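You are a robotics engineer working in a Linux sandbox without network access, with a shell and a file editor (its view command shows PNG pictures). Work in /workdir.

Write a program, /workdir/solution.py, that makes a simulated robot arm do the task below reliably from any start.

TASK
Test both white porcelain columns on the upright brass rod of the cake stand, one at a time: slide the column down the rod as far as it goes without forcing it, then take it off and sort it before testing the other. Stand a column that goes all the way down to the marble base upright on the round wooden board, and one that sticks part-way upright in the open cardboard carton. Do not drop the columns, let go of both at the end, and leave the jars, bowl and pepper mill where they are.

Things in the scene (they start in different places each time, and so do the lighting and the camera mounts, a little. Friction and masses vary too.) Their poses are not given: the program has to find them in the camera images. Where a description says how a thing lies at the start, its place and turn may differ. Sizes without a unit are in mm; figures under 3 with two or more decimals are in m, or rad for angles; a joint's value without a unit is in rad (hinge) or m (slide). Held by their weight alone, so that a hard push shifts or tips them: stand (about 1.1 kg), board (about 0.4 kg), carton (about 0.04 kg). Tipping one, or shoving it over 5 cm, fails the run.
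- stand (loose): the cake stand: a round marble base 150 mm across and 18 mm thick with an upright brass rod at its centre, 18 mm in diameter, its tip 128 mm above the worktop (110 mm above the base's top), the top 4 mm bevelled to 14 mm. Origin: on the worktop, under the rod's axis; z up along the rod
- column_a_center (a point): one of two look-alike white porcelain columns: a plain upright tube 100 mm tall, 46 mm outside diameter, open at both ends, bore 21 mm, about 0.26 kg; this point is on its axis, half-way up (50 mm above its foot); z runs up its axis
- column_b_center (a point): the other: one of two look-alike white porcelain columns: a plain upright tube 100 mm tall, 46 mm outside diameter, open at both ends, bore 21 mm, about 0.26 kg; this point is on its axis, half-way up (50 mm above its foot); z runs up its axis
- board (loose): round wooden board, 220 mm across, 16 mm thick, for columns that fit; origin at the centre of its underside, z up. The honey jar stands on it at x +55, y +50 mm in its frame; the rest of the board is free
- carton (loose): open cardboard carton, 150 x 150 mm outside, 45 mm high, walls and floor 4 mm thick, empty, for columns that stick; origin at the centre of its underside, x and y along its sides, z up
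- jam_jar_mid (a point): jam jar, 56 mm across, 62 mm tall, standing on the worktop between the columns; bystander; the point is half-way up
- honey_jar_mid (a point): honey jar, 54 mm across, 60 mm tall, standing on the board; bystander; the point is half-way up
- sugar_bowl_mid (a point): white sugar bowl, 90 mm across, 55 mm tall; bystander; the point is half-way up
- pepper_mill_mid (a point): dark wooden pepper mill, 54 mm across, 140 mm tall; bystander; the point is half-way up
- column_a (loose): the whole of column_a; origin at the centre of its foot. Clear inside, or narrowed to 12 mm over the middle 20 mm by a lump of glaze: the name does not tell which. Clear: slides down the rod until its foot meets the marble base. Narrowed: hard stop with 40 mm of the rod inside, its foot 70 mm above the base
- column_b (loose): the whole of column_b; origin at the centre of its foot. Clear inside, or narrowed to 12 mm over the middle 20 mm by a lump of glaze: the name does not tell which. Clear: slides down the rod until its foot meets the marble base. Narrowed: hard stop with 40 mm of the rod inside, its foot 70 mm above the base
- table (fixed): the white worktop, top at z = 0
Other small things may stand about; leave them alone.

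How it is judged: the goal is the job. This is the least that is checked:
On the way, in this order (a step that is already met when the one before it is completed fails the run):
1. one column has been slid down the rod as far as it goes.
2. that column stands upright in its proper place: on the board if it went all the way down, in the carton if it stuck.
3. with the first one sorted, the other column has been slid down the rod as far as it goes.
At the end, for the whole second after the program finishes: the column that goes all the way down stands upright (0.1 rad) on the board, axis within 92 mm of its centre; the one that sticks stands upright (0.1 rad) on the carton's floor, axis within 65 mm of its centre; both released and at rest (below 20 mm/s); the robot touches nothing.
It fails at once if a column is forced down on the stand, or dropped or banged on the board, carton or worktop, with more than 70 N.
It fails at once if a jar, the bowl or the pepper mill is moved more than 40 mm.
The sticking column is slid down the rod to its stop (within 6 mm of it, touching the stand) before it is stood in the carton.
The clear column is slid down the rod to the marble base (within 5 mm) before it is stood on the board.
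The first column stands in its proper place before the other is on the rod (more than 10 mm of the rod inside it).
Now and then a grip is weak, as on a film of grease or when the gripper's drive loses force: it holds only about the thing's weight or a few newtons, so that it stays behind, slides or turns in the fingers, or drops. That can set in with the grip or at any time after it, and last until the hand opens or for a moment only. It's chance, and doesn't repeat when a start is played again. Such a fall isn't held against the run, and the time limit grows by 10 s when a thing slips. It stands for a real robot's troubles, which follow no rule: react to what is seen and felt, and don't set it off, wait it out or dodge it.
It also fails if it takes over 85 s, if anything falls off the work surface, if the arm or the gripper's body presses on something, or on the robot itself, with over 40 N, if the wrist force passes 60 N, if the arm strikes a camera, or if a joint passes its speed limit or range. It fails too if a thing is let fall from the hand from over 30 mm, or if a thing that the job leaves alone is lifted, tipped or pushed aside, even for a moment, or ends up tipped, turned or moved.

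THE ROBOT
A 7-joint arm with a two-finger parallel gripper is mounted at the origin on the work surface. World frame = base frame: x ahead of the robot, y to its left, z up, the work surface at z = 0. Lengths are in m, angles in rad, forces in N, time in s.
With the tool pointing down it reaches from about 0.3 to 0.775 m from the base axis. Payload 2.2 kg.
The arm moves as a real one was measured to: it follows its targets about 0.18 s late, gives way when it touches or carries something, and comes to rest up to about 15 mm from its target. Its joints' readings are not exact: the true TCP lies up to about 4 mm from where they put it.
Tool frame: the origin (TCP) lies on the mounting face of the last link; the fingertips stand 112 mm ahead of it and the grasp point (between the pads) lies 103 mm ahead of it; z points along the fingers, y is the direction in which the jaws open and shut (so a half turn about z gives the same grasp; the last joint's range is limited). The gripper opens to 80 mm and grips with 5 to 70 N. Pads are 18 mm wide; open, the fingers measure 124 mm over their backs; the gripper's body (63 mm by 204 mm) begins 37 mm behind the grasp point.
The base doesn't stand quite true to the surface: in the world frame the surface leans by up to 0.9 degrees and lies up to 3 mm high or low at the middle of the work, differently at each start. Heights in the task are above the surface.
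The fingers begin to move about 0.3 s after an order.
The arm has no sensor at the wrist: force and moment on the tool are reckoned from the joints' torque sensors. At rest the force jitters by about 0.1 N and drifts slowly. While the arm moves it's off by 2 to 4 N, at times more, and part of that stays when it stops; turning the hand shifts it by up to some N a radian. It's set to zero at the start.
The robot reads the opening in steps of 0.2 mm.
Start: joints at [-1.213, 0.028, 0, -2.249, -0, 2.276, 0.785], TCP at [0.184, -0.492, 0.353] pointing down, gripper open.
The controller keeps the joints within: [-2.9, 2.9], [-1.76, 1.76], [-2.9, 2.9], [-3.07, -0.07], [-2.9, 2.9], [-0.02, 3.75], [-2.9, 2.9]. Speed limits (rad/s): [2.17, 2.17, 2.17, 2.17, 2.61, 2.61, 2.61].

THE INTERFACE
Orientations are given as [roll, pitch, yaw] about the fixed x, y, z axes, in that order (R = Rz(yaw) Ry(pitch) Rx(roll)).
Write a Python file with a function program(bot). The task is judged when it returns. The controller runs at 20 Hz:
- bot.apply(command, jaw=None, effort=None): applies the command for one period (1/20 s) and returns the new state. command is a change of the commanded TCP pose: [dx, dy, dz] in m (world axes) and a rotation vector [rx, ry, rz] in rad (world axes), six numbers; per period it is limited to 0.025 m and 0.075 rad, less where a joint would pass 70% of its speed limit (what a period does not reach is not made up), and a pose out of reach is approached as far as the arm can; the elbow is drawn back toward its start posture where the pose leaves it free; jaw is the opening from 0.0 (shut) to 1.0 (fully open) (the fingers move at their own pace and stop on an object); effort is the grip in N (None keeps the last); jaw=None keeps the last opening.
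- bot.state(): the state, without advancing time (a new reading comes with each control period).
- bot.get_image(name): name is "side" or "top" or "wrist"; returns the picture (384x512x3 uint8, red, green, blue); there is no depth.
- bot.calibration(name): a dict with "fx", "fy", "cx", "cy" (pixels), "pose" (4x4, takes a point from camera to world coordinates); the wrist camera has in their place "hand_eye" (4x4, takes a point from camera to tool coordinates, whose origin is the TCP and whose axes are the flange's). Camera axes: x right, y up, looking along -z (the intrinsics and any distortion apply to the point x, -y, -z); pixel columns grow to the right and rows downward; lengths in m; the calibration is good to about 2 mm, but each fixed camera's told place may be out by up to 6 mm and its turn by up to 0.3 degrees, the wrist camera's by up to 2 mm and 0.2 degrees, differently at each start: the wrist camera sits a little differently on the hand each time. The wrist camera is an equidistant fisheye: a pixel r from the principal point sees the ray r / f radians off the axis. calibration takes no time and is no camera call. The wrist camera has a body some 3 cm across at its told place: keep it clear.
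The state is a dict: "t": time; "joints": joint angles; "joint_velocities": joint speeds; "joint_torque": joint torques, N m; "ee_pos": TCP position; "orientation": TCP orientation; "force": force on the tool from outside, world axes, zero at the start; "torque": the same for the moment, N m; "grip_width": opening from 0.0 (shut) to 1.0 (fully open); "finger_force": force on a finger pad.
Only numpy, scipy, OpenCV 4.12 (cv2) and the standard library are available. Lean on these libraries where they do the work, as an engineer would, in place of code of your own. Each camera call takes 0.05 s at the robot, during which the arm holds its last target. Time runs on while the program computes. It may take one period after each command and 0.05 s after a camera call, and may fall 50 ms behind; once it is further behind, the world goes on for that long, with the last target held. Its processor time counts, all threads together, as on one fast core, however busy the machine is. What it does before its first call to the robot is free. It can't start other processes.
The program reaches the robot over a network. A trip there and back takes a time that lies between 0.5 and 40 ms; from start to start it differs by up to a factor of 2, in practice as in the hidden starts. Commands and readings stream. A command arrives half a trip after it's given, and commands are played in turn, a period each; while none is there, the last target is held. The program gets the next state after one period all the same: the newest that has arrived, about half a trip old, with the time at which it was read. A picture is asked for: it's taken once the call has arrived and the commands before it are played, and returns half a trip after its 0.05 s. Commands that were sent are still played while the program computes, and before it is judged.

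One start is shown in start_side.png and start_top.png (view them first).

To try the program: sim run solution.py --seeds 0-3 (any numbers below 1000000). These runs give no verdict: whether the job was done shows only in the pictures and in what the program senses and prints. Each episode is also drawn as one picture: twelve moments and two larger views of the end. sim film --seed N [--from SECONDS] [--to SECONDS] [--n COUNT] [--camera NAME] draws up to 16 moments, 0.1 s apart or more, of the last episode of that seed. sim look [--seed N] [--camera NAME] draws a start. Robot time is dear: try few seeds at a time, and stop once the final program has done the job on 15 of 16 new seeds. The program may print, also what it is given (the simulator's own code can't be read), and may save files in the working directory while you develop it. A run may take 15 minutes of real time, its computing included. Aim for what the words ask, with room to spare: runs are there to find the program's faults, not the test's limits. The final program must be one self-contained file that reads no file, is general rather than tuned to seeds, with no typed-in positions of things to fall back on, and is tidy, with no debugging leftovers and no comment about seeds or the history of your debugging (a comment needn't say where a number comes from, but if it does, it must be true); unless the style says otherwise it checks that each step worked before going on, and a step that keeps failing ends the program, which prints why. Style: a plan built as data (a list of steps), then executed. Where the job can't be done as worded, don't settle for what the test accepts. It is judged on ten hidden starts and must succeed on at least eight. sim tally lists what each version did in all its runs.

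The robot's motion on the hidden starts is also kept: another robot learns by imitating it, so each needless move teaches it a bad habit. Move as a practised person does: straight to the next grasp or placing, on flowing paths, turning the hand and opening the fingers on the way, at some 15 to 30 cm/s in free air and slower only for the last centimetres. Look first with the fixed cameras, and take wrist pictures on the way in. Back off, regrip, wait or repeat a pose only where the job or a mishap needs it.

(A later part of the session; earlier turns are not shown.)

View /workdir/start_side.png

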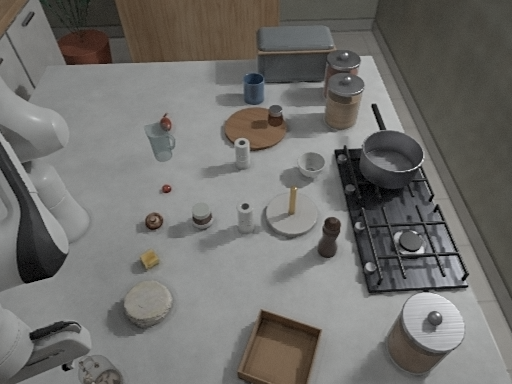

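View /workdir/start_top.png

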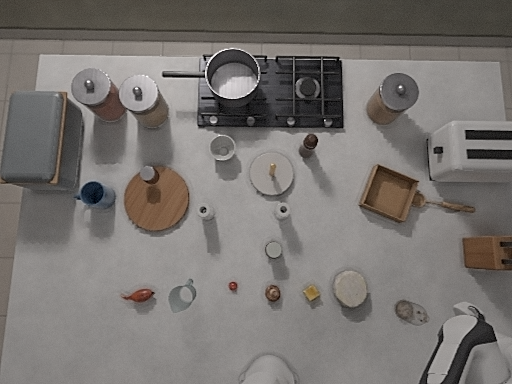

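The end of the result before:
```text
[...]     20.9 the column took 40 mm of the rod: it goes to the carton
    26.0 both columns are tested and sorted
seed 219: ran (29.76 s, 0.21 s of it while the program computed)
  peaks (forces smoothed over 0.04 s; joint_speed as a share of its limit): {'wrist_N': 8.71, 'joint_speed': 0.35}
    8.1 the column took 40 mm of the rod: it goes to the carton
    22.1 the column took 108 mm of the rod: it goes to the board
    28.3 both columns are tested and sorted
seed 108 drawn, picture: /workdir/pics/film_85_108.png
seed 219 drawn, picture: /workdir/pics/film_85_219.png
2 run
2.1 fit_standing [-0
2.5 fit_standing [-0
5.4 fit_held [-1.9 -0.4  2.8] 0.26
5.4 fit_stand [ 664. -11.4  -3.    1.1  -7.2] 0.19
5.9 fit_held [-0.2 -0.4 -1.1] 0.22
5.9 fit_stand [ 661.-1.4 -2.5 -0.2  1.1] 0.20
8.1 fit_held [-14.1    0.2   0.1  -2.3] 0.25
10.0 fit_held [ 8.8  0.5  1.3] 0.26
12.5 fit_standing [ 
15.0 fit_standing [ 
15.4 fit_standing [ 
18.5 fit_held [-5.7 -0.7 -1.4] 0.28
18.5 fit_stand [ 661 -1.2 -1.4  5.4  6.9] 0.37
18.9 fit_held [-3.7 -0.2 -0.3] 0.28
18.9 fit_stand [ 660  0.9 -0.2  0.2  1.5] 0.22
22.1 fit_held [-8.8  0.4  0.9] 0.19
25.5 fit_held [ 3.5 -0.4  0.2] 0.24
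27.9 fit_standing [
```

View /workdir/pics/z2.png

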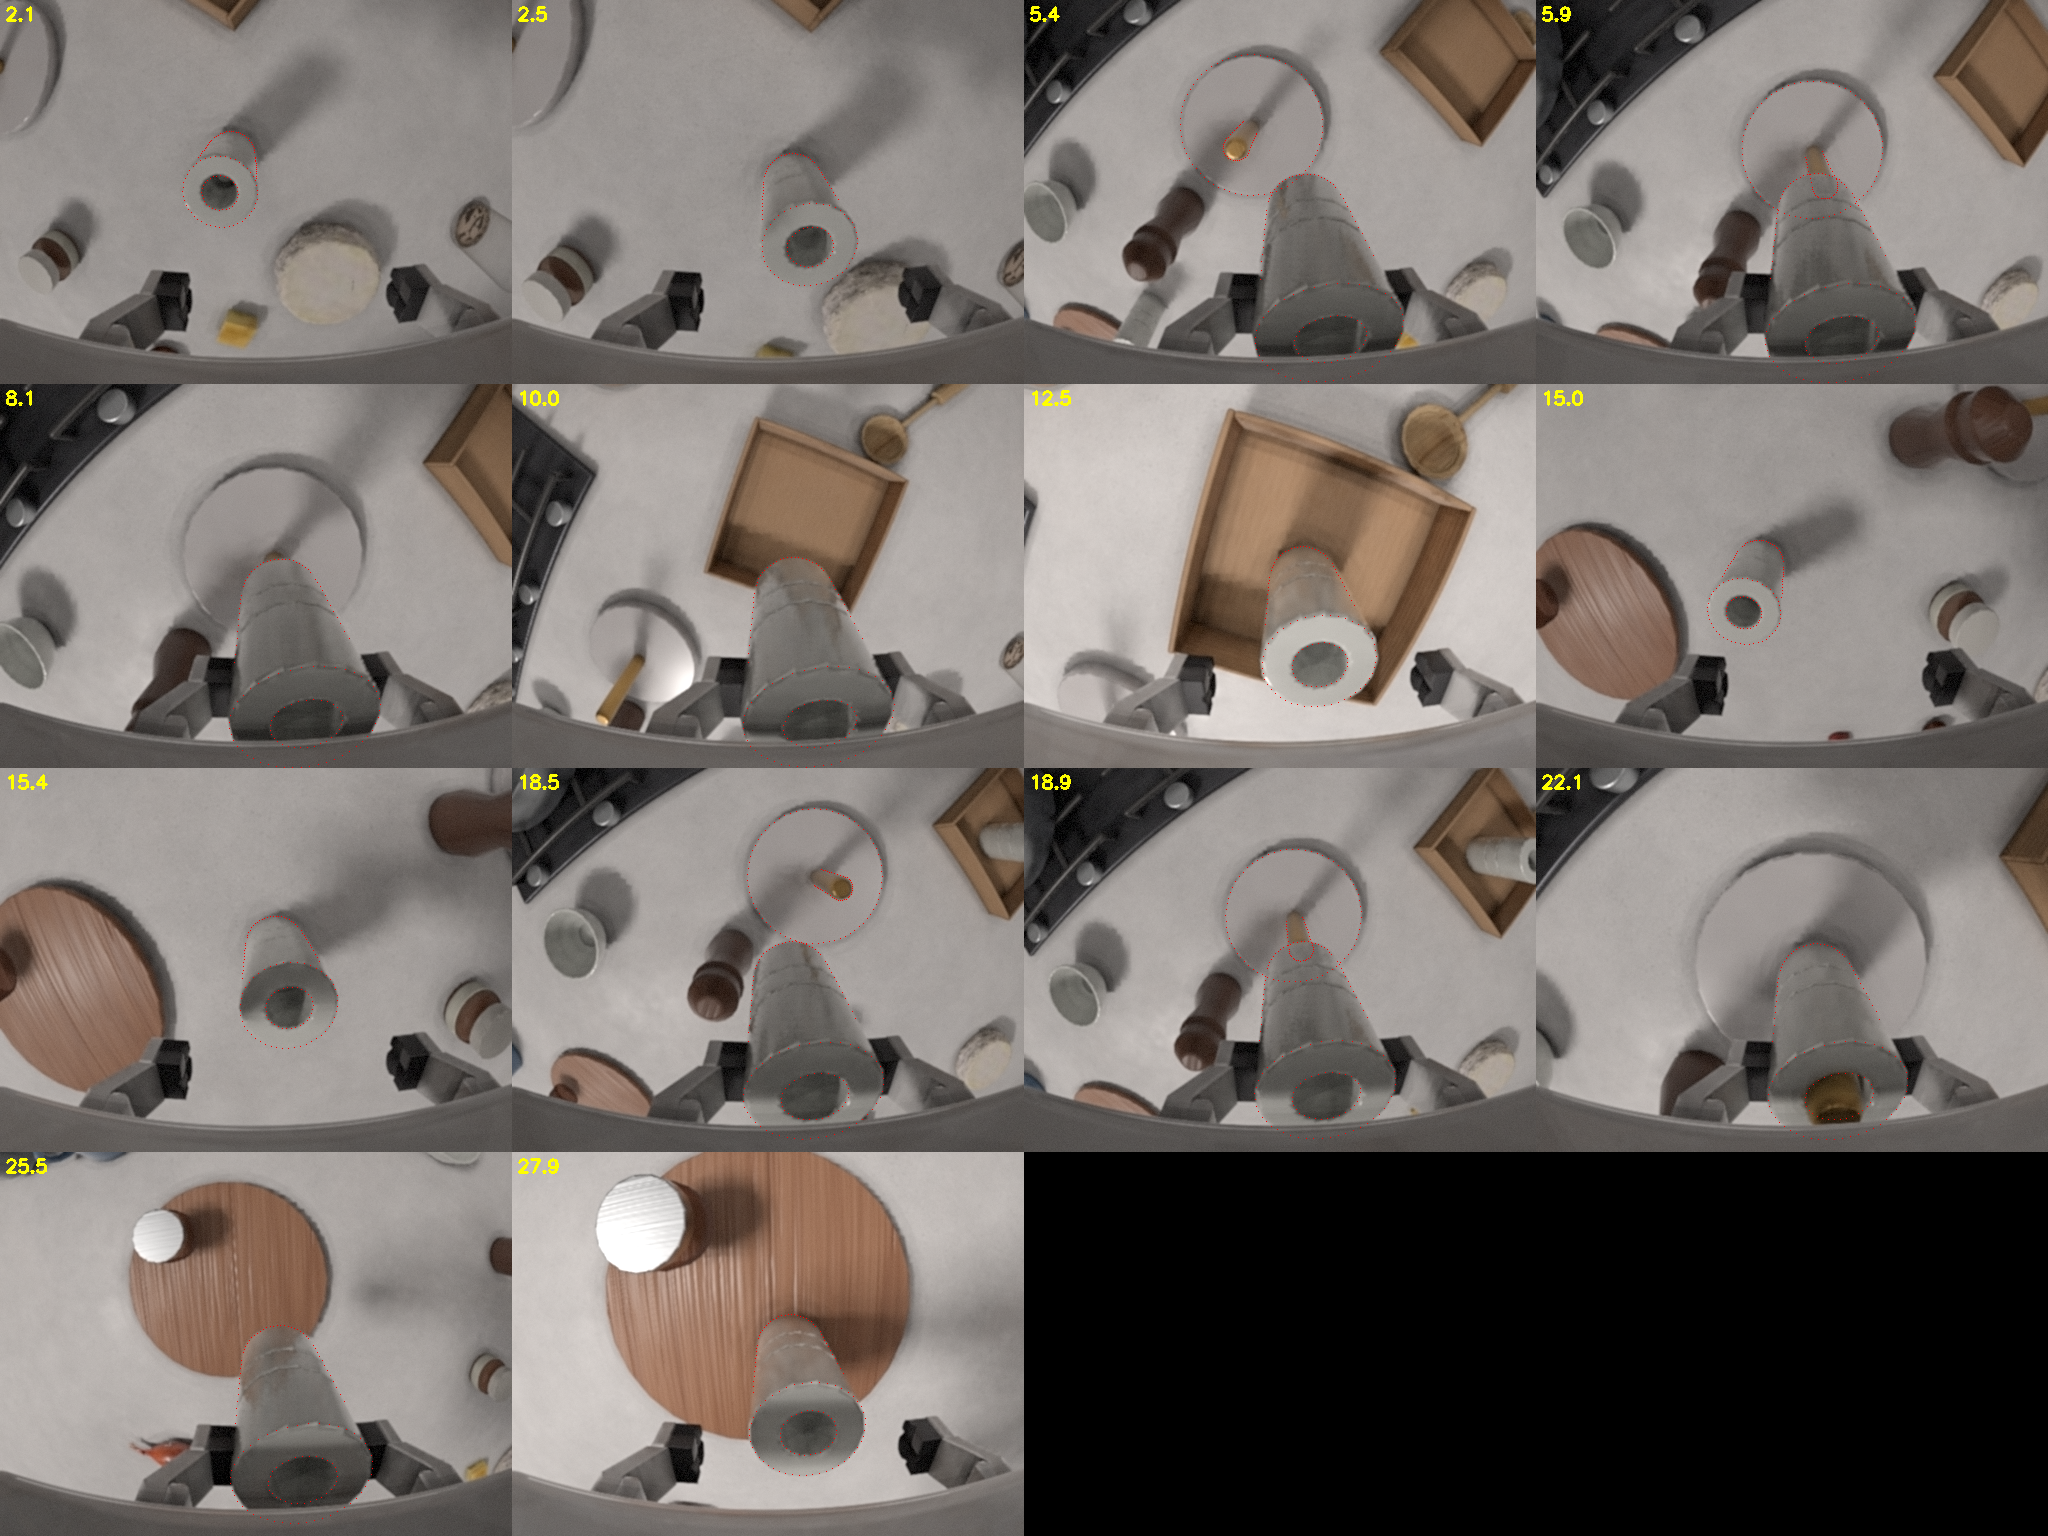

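```bash
cd /workdir; (sim run solution.py --seeds 300-307; sim run solution.py --seeds 308-315) | grep -v -E "drawn|printed"; python3 - <<'E'
import cv2,glob,numpy as np
for k,r in enumerate((range(300,308),range(308,316))):
    I=[]
    for s in r:
        im=cv2.imread(sorted(glob.glob(f'pics/film_*_{s}.png'))[-1])[675:];im=cv2.resize(im,None,fx=.8,fy=.8,interpolation=cv2.INTER_AREA);cv2.putText(im,str(s),(10,340),0,1,(0,255,255),2);I.append(im)
    cv2.imwrite(f'pics/ends{k}.png',np.vstack([np.hstack(I[i:i+2]) for i in range(0,8,2)]))
E
sim tally solution.py
```

View /workdir/pics/ends0.png

View /workdir/pics/ends1.png

```text
seed 300: ran (27.46 s, 0.28 s of it while the program computed)
  peaks (forces smoothed over 0.04 s; joint_speed as a share of its limit): {'wrist_N': 10.1, 'joint_speed': 0.37}
    the column took 39 mm of the rod: it goes to the carton
    the column took 109 mm of the rod: it goes to the board
    both columns are tested and sorted
seed 301: ran (26.98 s, 0.33 s of it while the program computed)
  peaks (forces smoothed over 0.04 s; joint_speed as a share of its limit): {'wrist_N': 8.72, 'joint_speed': 0.45}
    the column took 109 mm of the rod: it goes to the board
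    the column took 41 mm of the rod: it goes to the carton
    both columns are tested and sorted
seed 302: ran (30.37 s, 0.27 s of it while the program computed)
  peaks (forces smoothed over 0.04 s; joint_speed as a share of its limit): {'wrist_N': 9.59, 'joint_speed': 0.35}
    the column took 40 mm of the rod: it goes to the carton
    the column took 109 mm of the rod: it goes to the board
    both columns are tested and sorted
seed 303: ran (27.0 s, 0.26 s of it while the program computed)
  peaks (forces smoothed over 0.04 s; joint_speed as a share of its limit): {'wrist_N': 12.27, 'joint_speed': 0.33}
    the column took 109 mm of the rod: it goes to the board
    the column took 42 mm of the rod: it goes to the carton
    both columns are tested and sorted
seed 304: ran (27.71 s, 0.19 s of it while the program computed)
  peaks (forces smoothed over 0.04 s; joint_speed as a share of its limit): {'wrist_N': 11.67, 'joint_speed': 0.35}
    the column took 109 mm of the rod: it goes to the board
    the column took 42 mm of the rod: it goes to the carton
    both columns are tested and sorted
seed 305: ran (29.47 s, 0.21 s of it while the program computed)
  peaks (forces smoothed over 0.04 s; joint_speed as a share of its limit): {'wrist_N': 13.97, 'joint_speed': 0.34}
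    the column took 39 mm of the rod: it goes to the carton
    the column took 109 mm of the rod: it goes to the board
    both columns are tested and sorted
seed 306: ran (27.66 s, 0.21 s of it while the program computed)
  peaks (forces smoothed over 0.04 s; joint_speed as a share of its limit): {'wrist_N': 8.96, 'joint_speed': 0.38}
    the column took 109 mm of the rod: it goes to the board
    the column took 41 mm of the rod: it goes to the carton
    both columns are tested and sorted
seed 307: ran (26.83 s, 0.2 s of it while the program computed)
  peaks (forces smoothed over 0.04 s; joint_speed as a share of its limit): {'wrist_N': 9.57, 'joint_speed': 0.29}
    the column took 109 mm of the rod: it goes to the board
    the column took 39 mm of the rod: it goes to the carton
    both columns are tested and sorted
8 run
seed 308: ran (27.78 s, 0.22 s of it while the program computed)
  peaks (forces smoothed over 0.04 s; joint_speed as a share of its limit): {'wrist_N': 8.63, 'joint_speed': 0.42}
    the column took 108 mm of the rod: it goes to the board
    the column took 38 mm of the rod: it goes to the carton
    both columns are tested and sorted
seed 309: ran (29.2 s, 0.25 s of it while the program computed)
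  peaks (forces smoothed over 0.04 s; joint_speed as a share of its limit): {'wrist_N': 8.64, 'joint_speed': 0.35}
    the column took 39 mm of the rod: it goes to the carton
    the column took 110 mm of the rod: it goes to the board
    both columns are tested and sorted
seed 310: ran (29.16 s, 0.28 s of it while the program computed)
  peaks (forces smoothed over 0.04 s; joint_speed as a share of its limit): {'wrist_N': 9.08, 'joint_speed': 0.47}
    the column took 39 mm of the rod: it goes to the carton
    the column took 110 mm of the rod: it goes to the board
    both columns are tested and sorted
seed 311: ran (27.69 s, 0.26 s of it while the program computed)
  peaks (forces smoothed over 0.04 s; joint_speed as a share of its limit): {'wrist_N': 9.71, 'joint_speed': 0.39}
    the column took 39 mm of the rod: it goes to the carton
    the column took 109 mm of the rod: it goes to the board
    both columns are tested and sorted
seed 312: ran (26.91 s, 0.22 s of it while the program computed)
  peaks (forces smoothed over 0.04 s; joint_speed as a share of its limit): {'wrist_N': 11.28, 'joint_speed': 0.36}
    the column took 109 mm of the rod: it goes to the board
    the column took 41 mm of the rod: it goes to the carton
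    both columns are tested and sorted
seed 313: ran (29.64 s, 0.26 s of it while the program computed)
  peaks (forces smoothed over 0.04 s; joint_speed as a share of its limit): {'wrist_N': 10.45, 'joint_speed': 0.5}
    the column took 40 mm of the rod: it goes to the carton
    the column took 109 mm of the rod: it goes to the board
    both columns are tested and sorted
seed 314: ran (27.67 s, 0.19 s of it while the program computed)
  peaks (forces smoothed over 0.04 s; joint_speed as a share of its limit): {'wrist_N': 9.23, 'joint_speed': 0.41}
    the column took 108 mm of the rod: it goes to the board
    the column took 39 mm of the rod: it goes to the carton
    both columns are tested and sorted
seed 315: ran (31.06 s, 0.31 s of it while the program computed)
  peaks (forces smoothed over 0.04 s; joint_speed as a share of its limit): {'wrist_N': 9.83, 'joint_speed': 0.36}
    test: the column slipped out of the fingers
    the column took 109 mm of the rod: it goes to the board
    the column took 40 mm of the rod: it goes to the carton
    both columns are tested and sorted
8 run
versions 1-2: 48 runs
version 3, e1.py: 1 runs, on seeds 0; peak wrist force 4 N, highest fall 0 mm, largest shift of a thing to be left alone 0 mm
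version 4, dev.py: 1 runs, on seeds 0; peak wrist force 8 N, highest fall 0 mm, largest shift of a thing to be left alone 0 mm
version 5, dev.py: 11 runs, on seeds 1-7,9,12-13,15; peak wrist force 13 N, highest fall 0 mm, largest shift of a thing to be left alone 0 mm
version 6, dev.py: 1 runs, on seeds 3; peak wrist force 15 N, highest fall 54 mm, largest shift of a thing to be left alone 0 mm
version 7, dev.py: 1 runs, on seeds 3; peak wrist force 10 N, highest fall 115 mm, largest shift of a thing to be left alone 0 mm
version 8, dev.py: 1 runs, on seeds 8; peak wrist force 8 N, highest fall 0 mm, largest shift of a thing to be left alone 0 mm
version 9, dev.py: 1 runs, on seeds 11; peak wrist force 4 N, highest fall 123 mm, largest shift of a thing to be left alone 6 mm
version 10, dev.py: 1 runs, on seeds 10; peak wrist force 13 N, highest fall 36 mm, largest shift of a thing to be left alone 0 mm
version 11, dev.py: 1 runs, on seeds 14; peak wrist force 14 N, highest fall 48 mm, largest shift of a thing to be left alone 0 mm
version 12, solution.py: 16 runs, on seeds 100-115; peak wrist force 12 N, highest fall 0 mm, largest shift of a thing to be left alone 0 mm
version 13, dev.py: 2 runs, on seeds 108,219; peak wrist force 9 N, highest fall 0 mm, largest shift of a thing to be left alone 0 mm
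version 14, solution.py as it stands: 16 runs, on seeds 300-315; peak wrist force 14 N, highest fall 11 mm, largest shift of a thing to be left alone 0 mm
```

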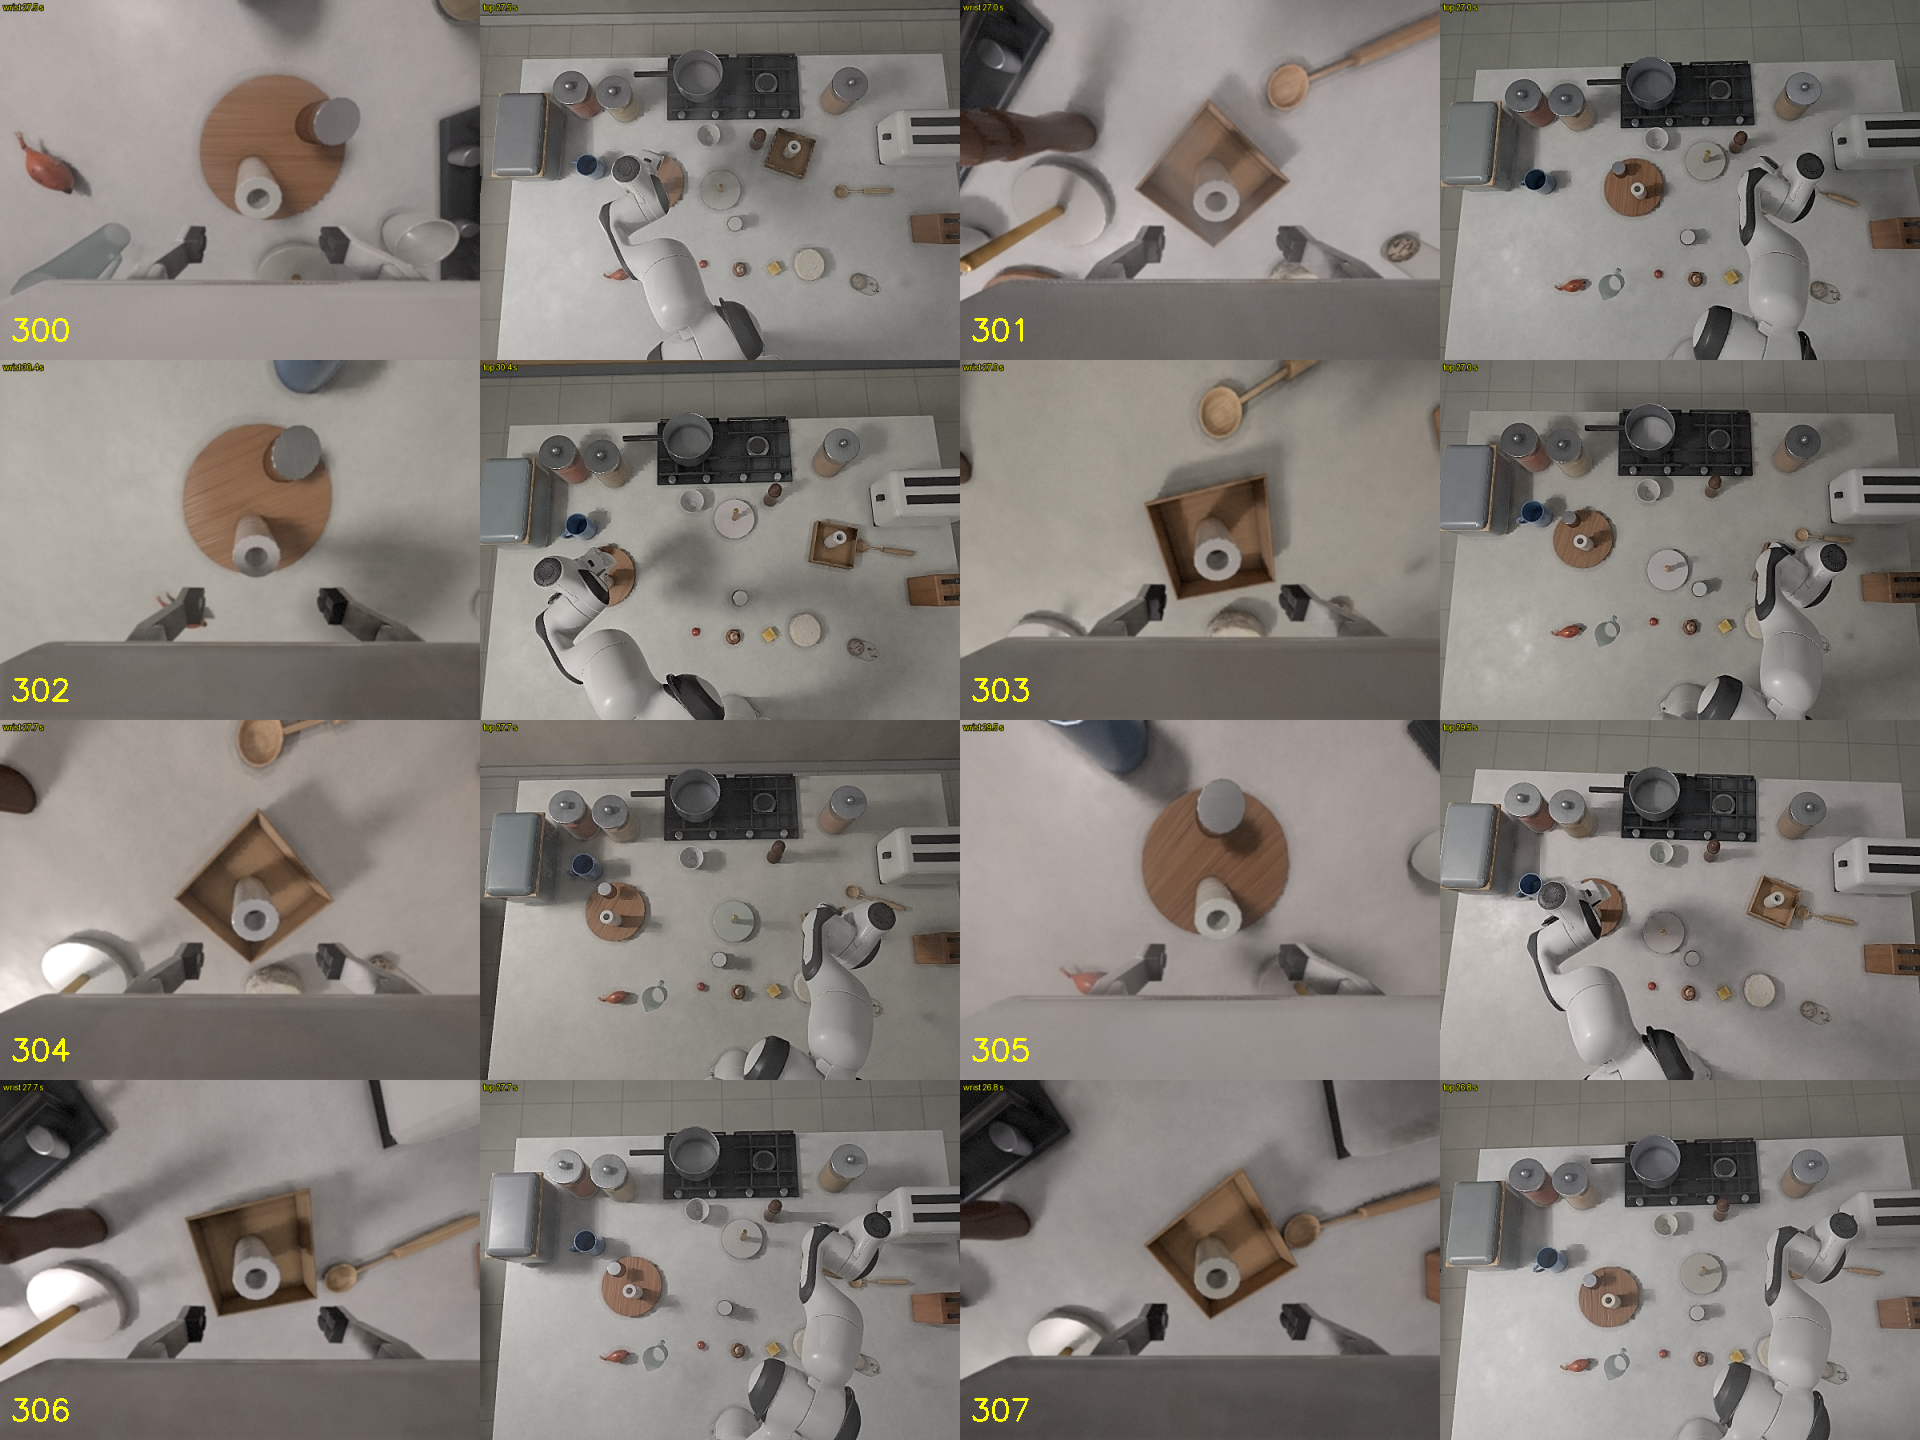

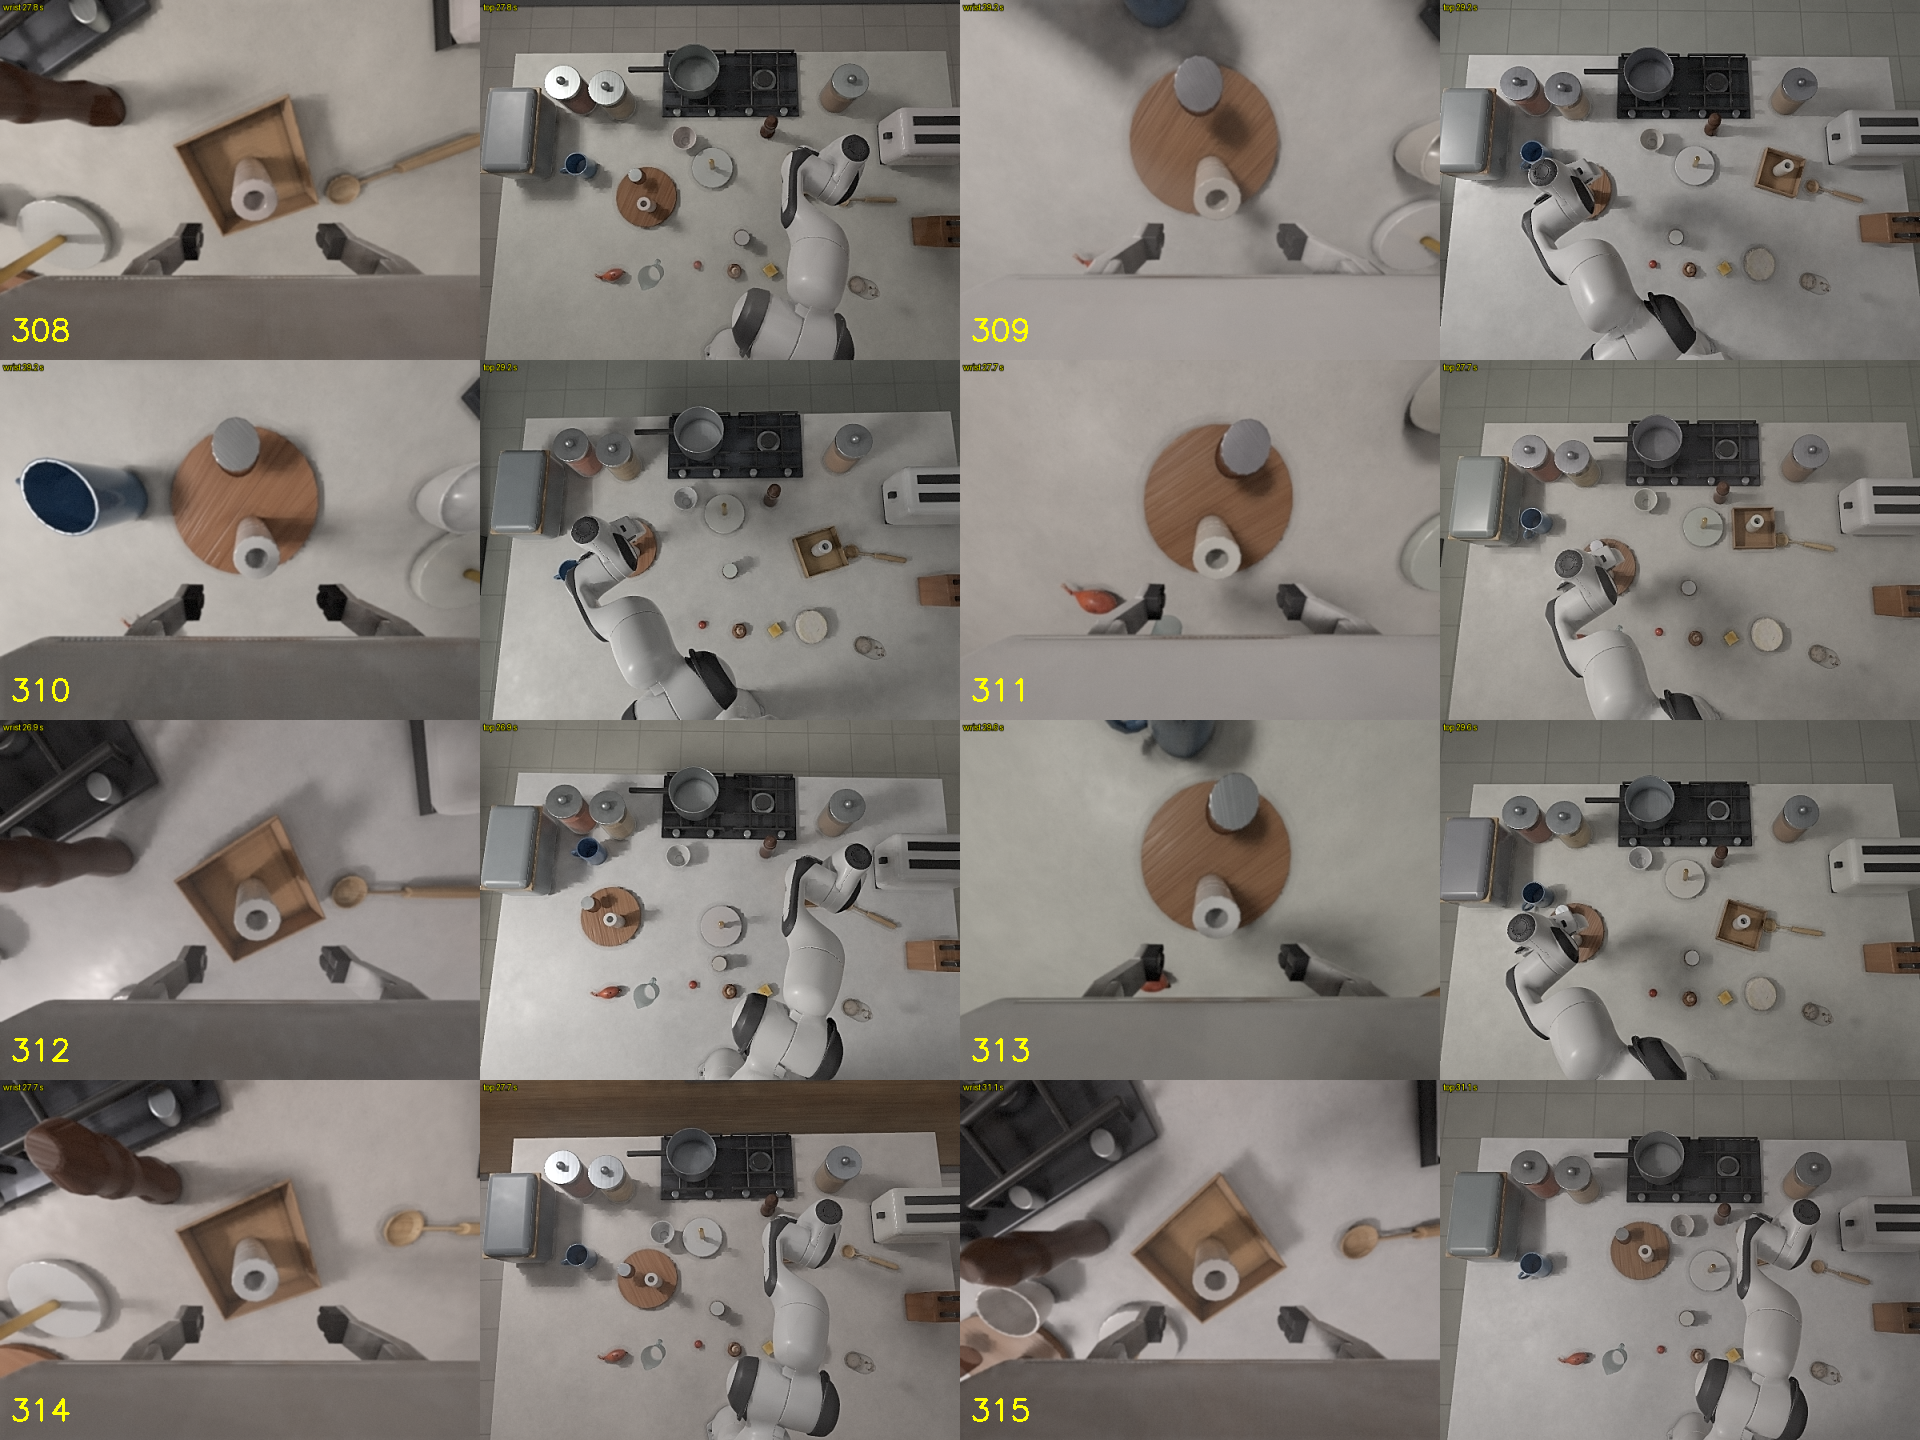

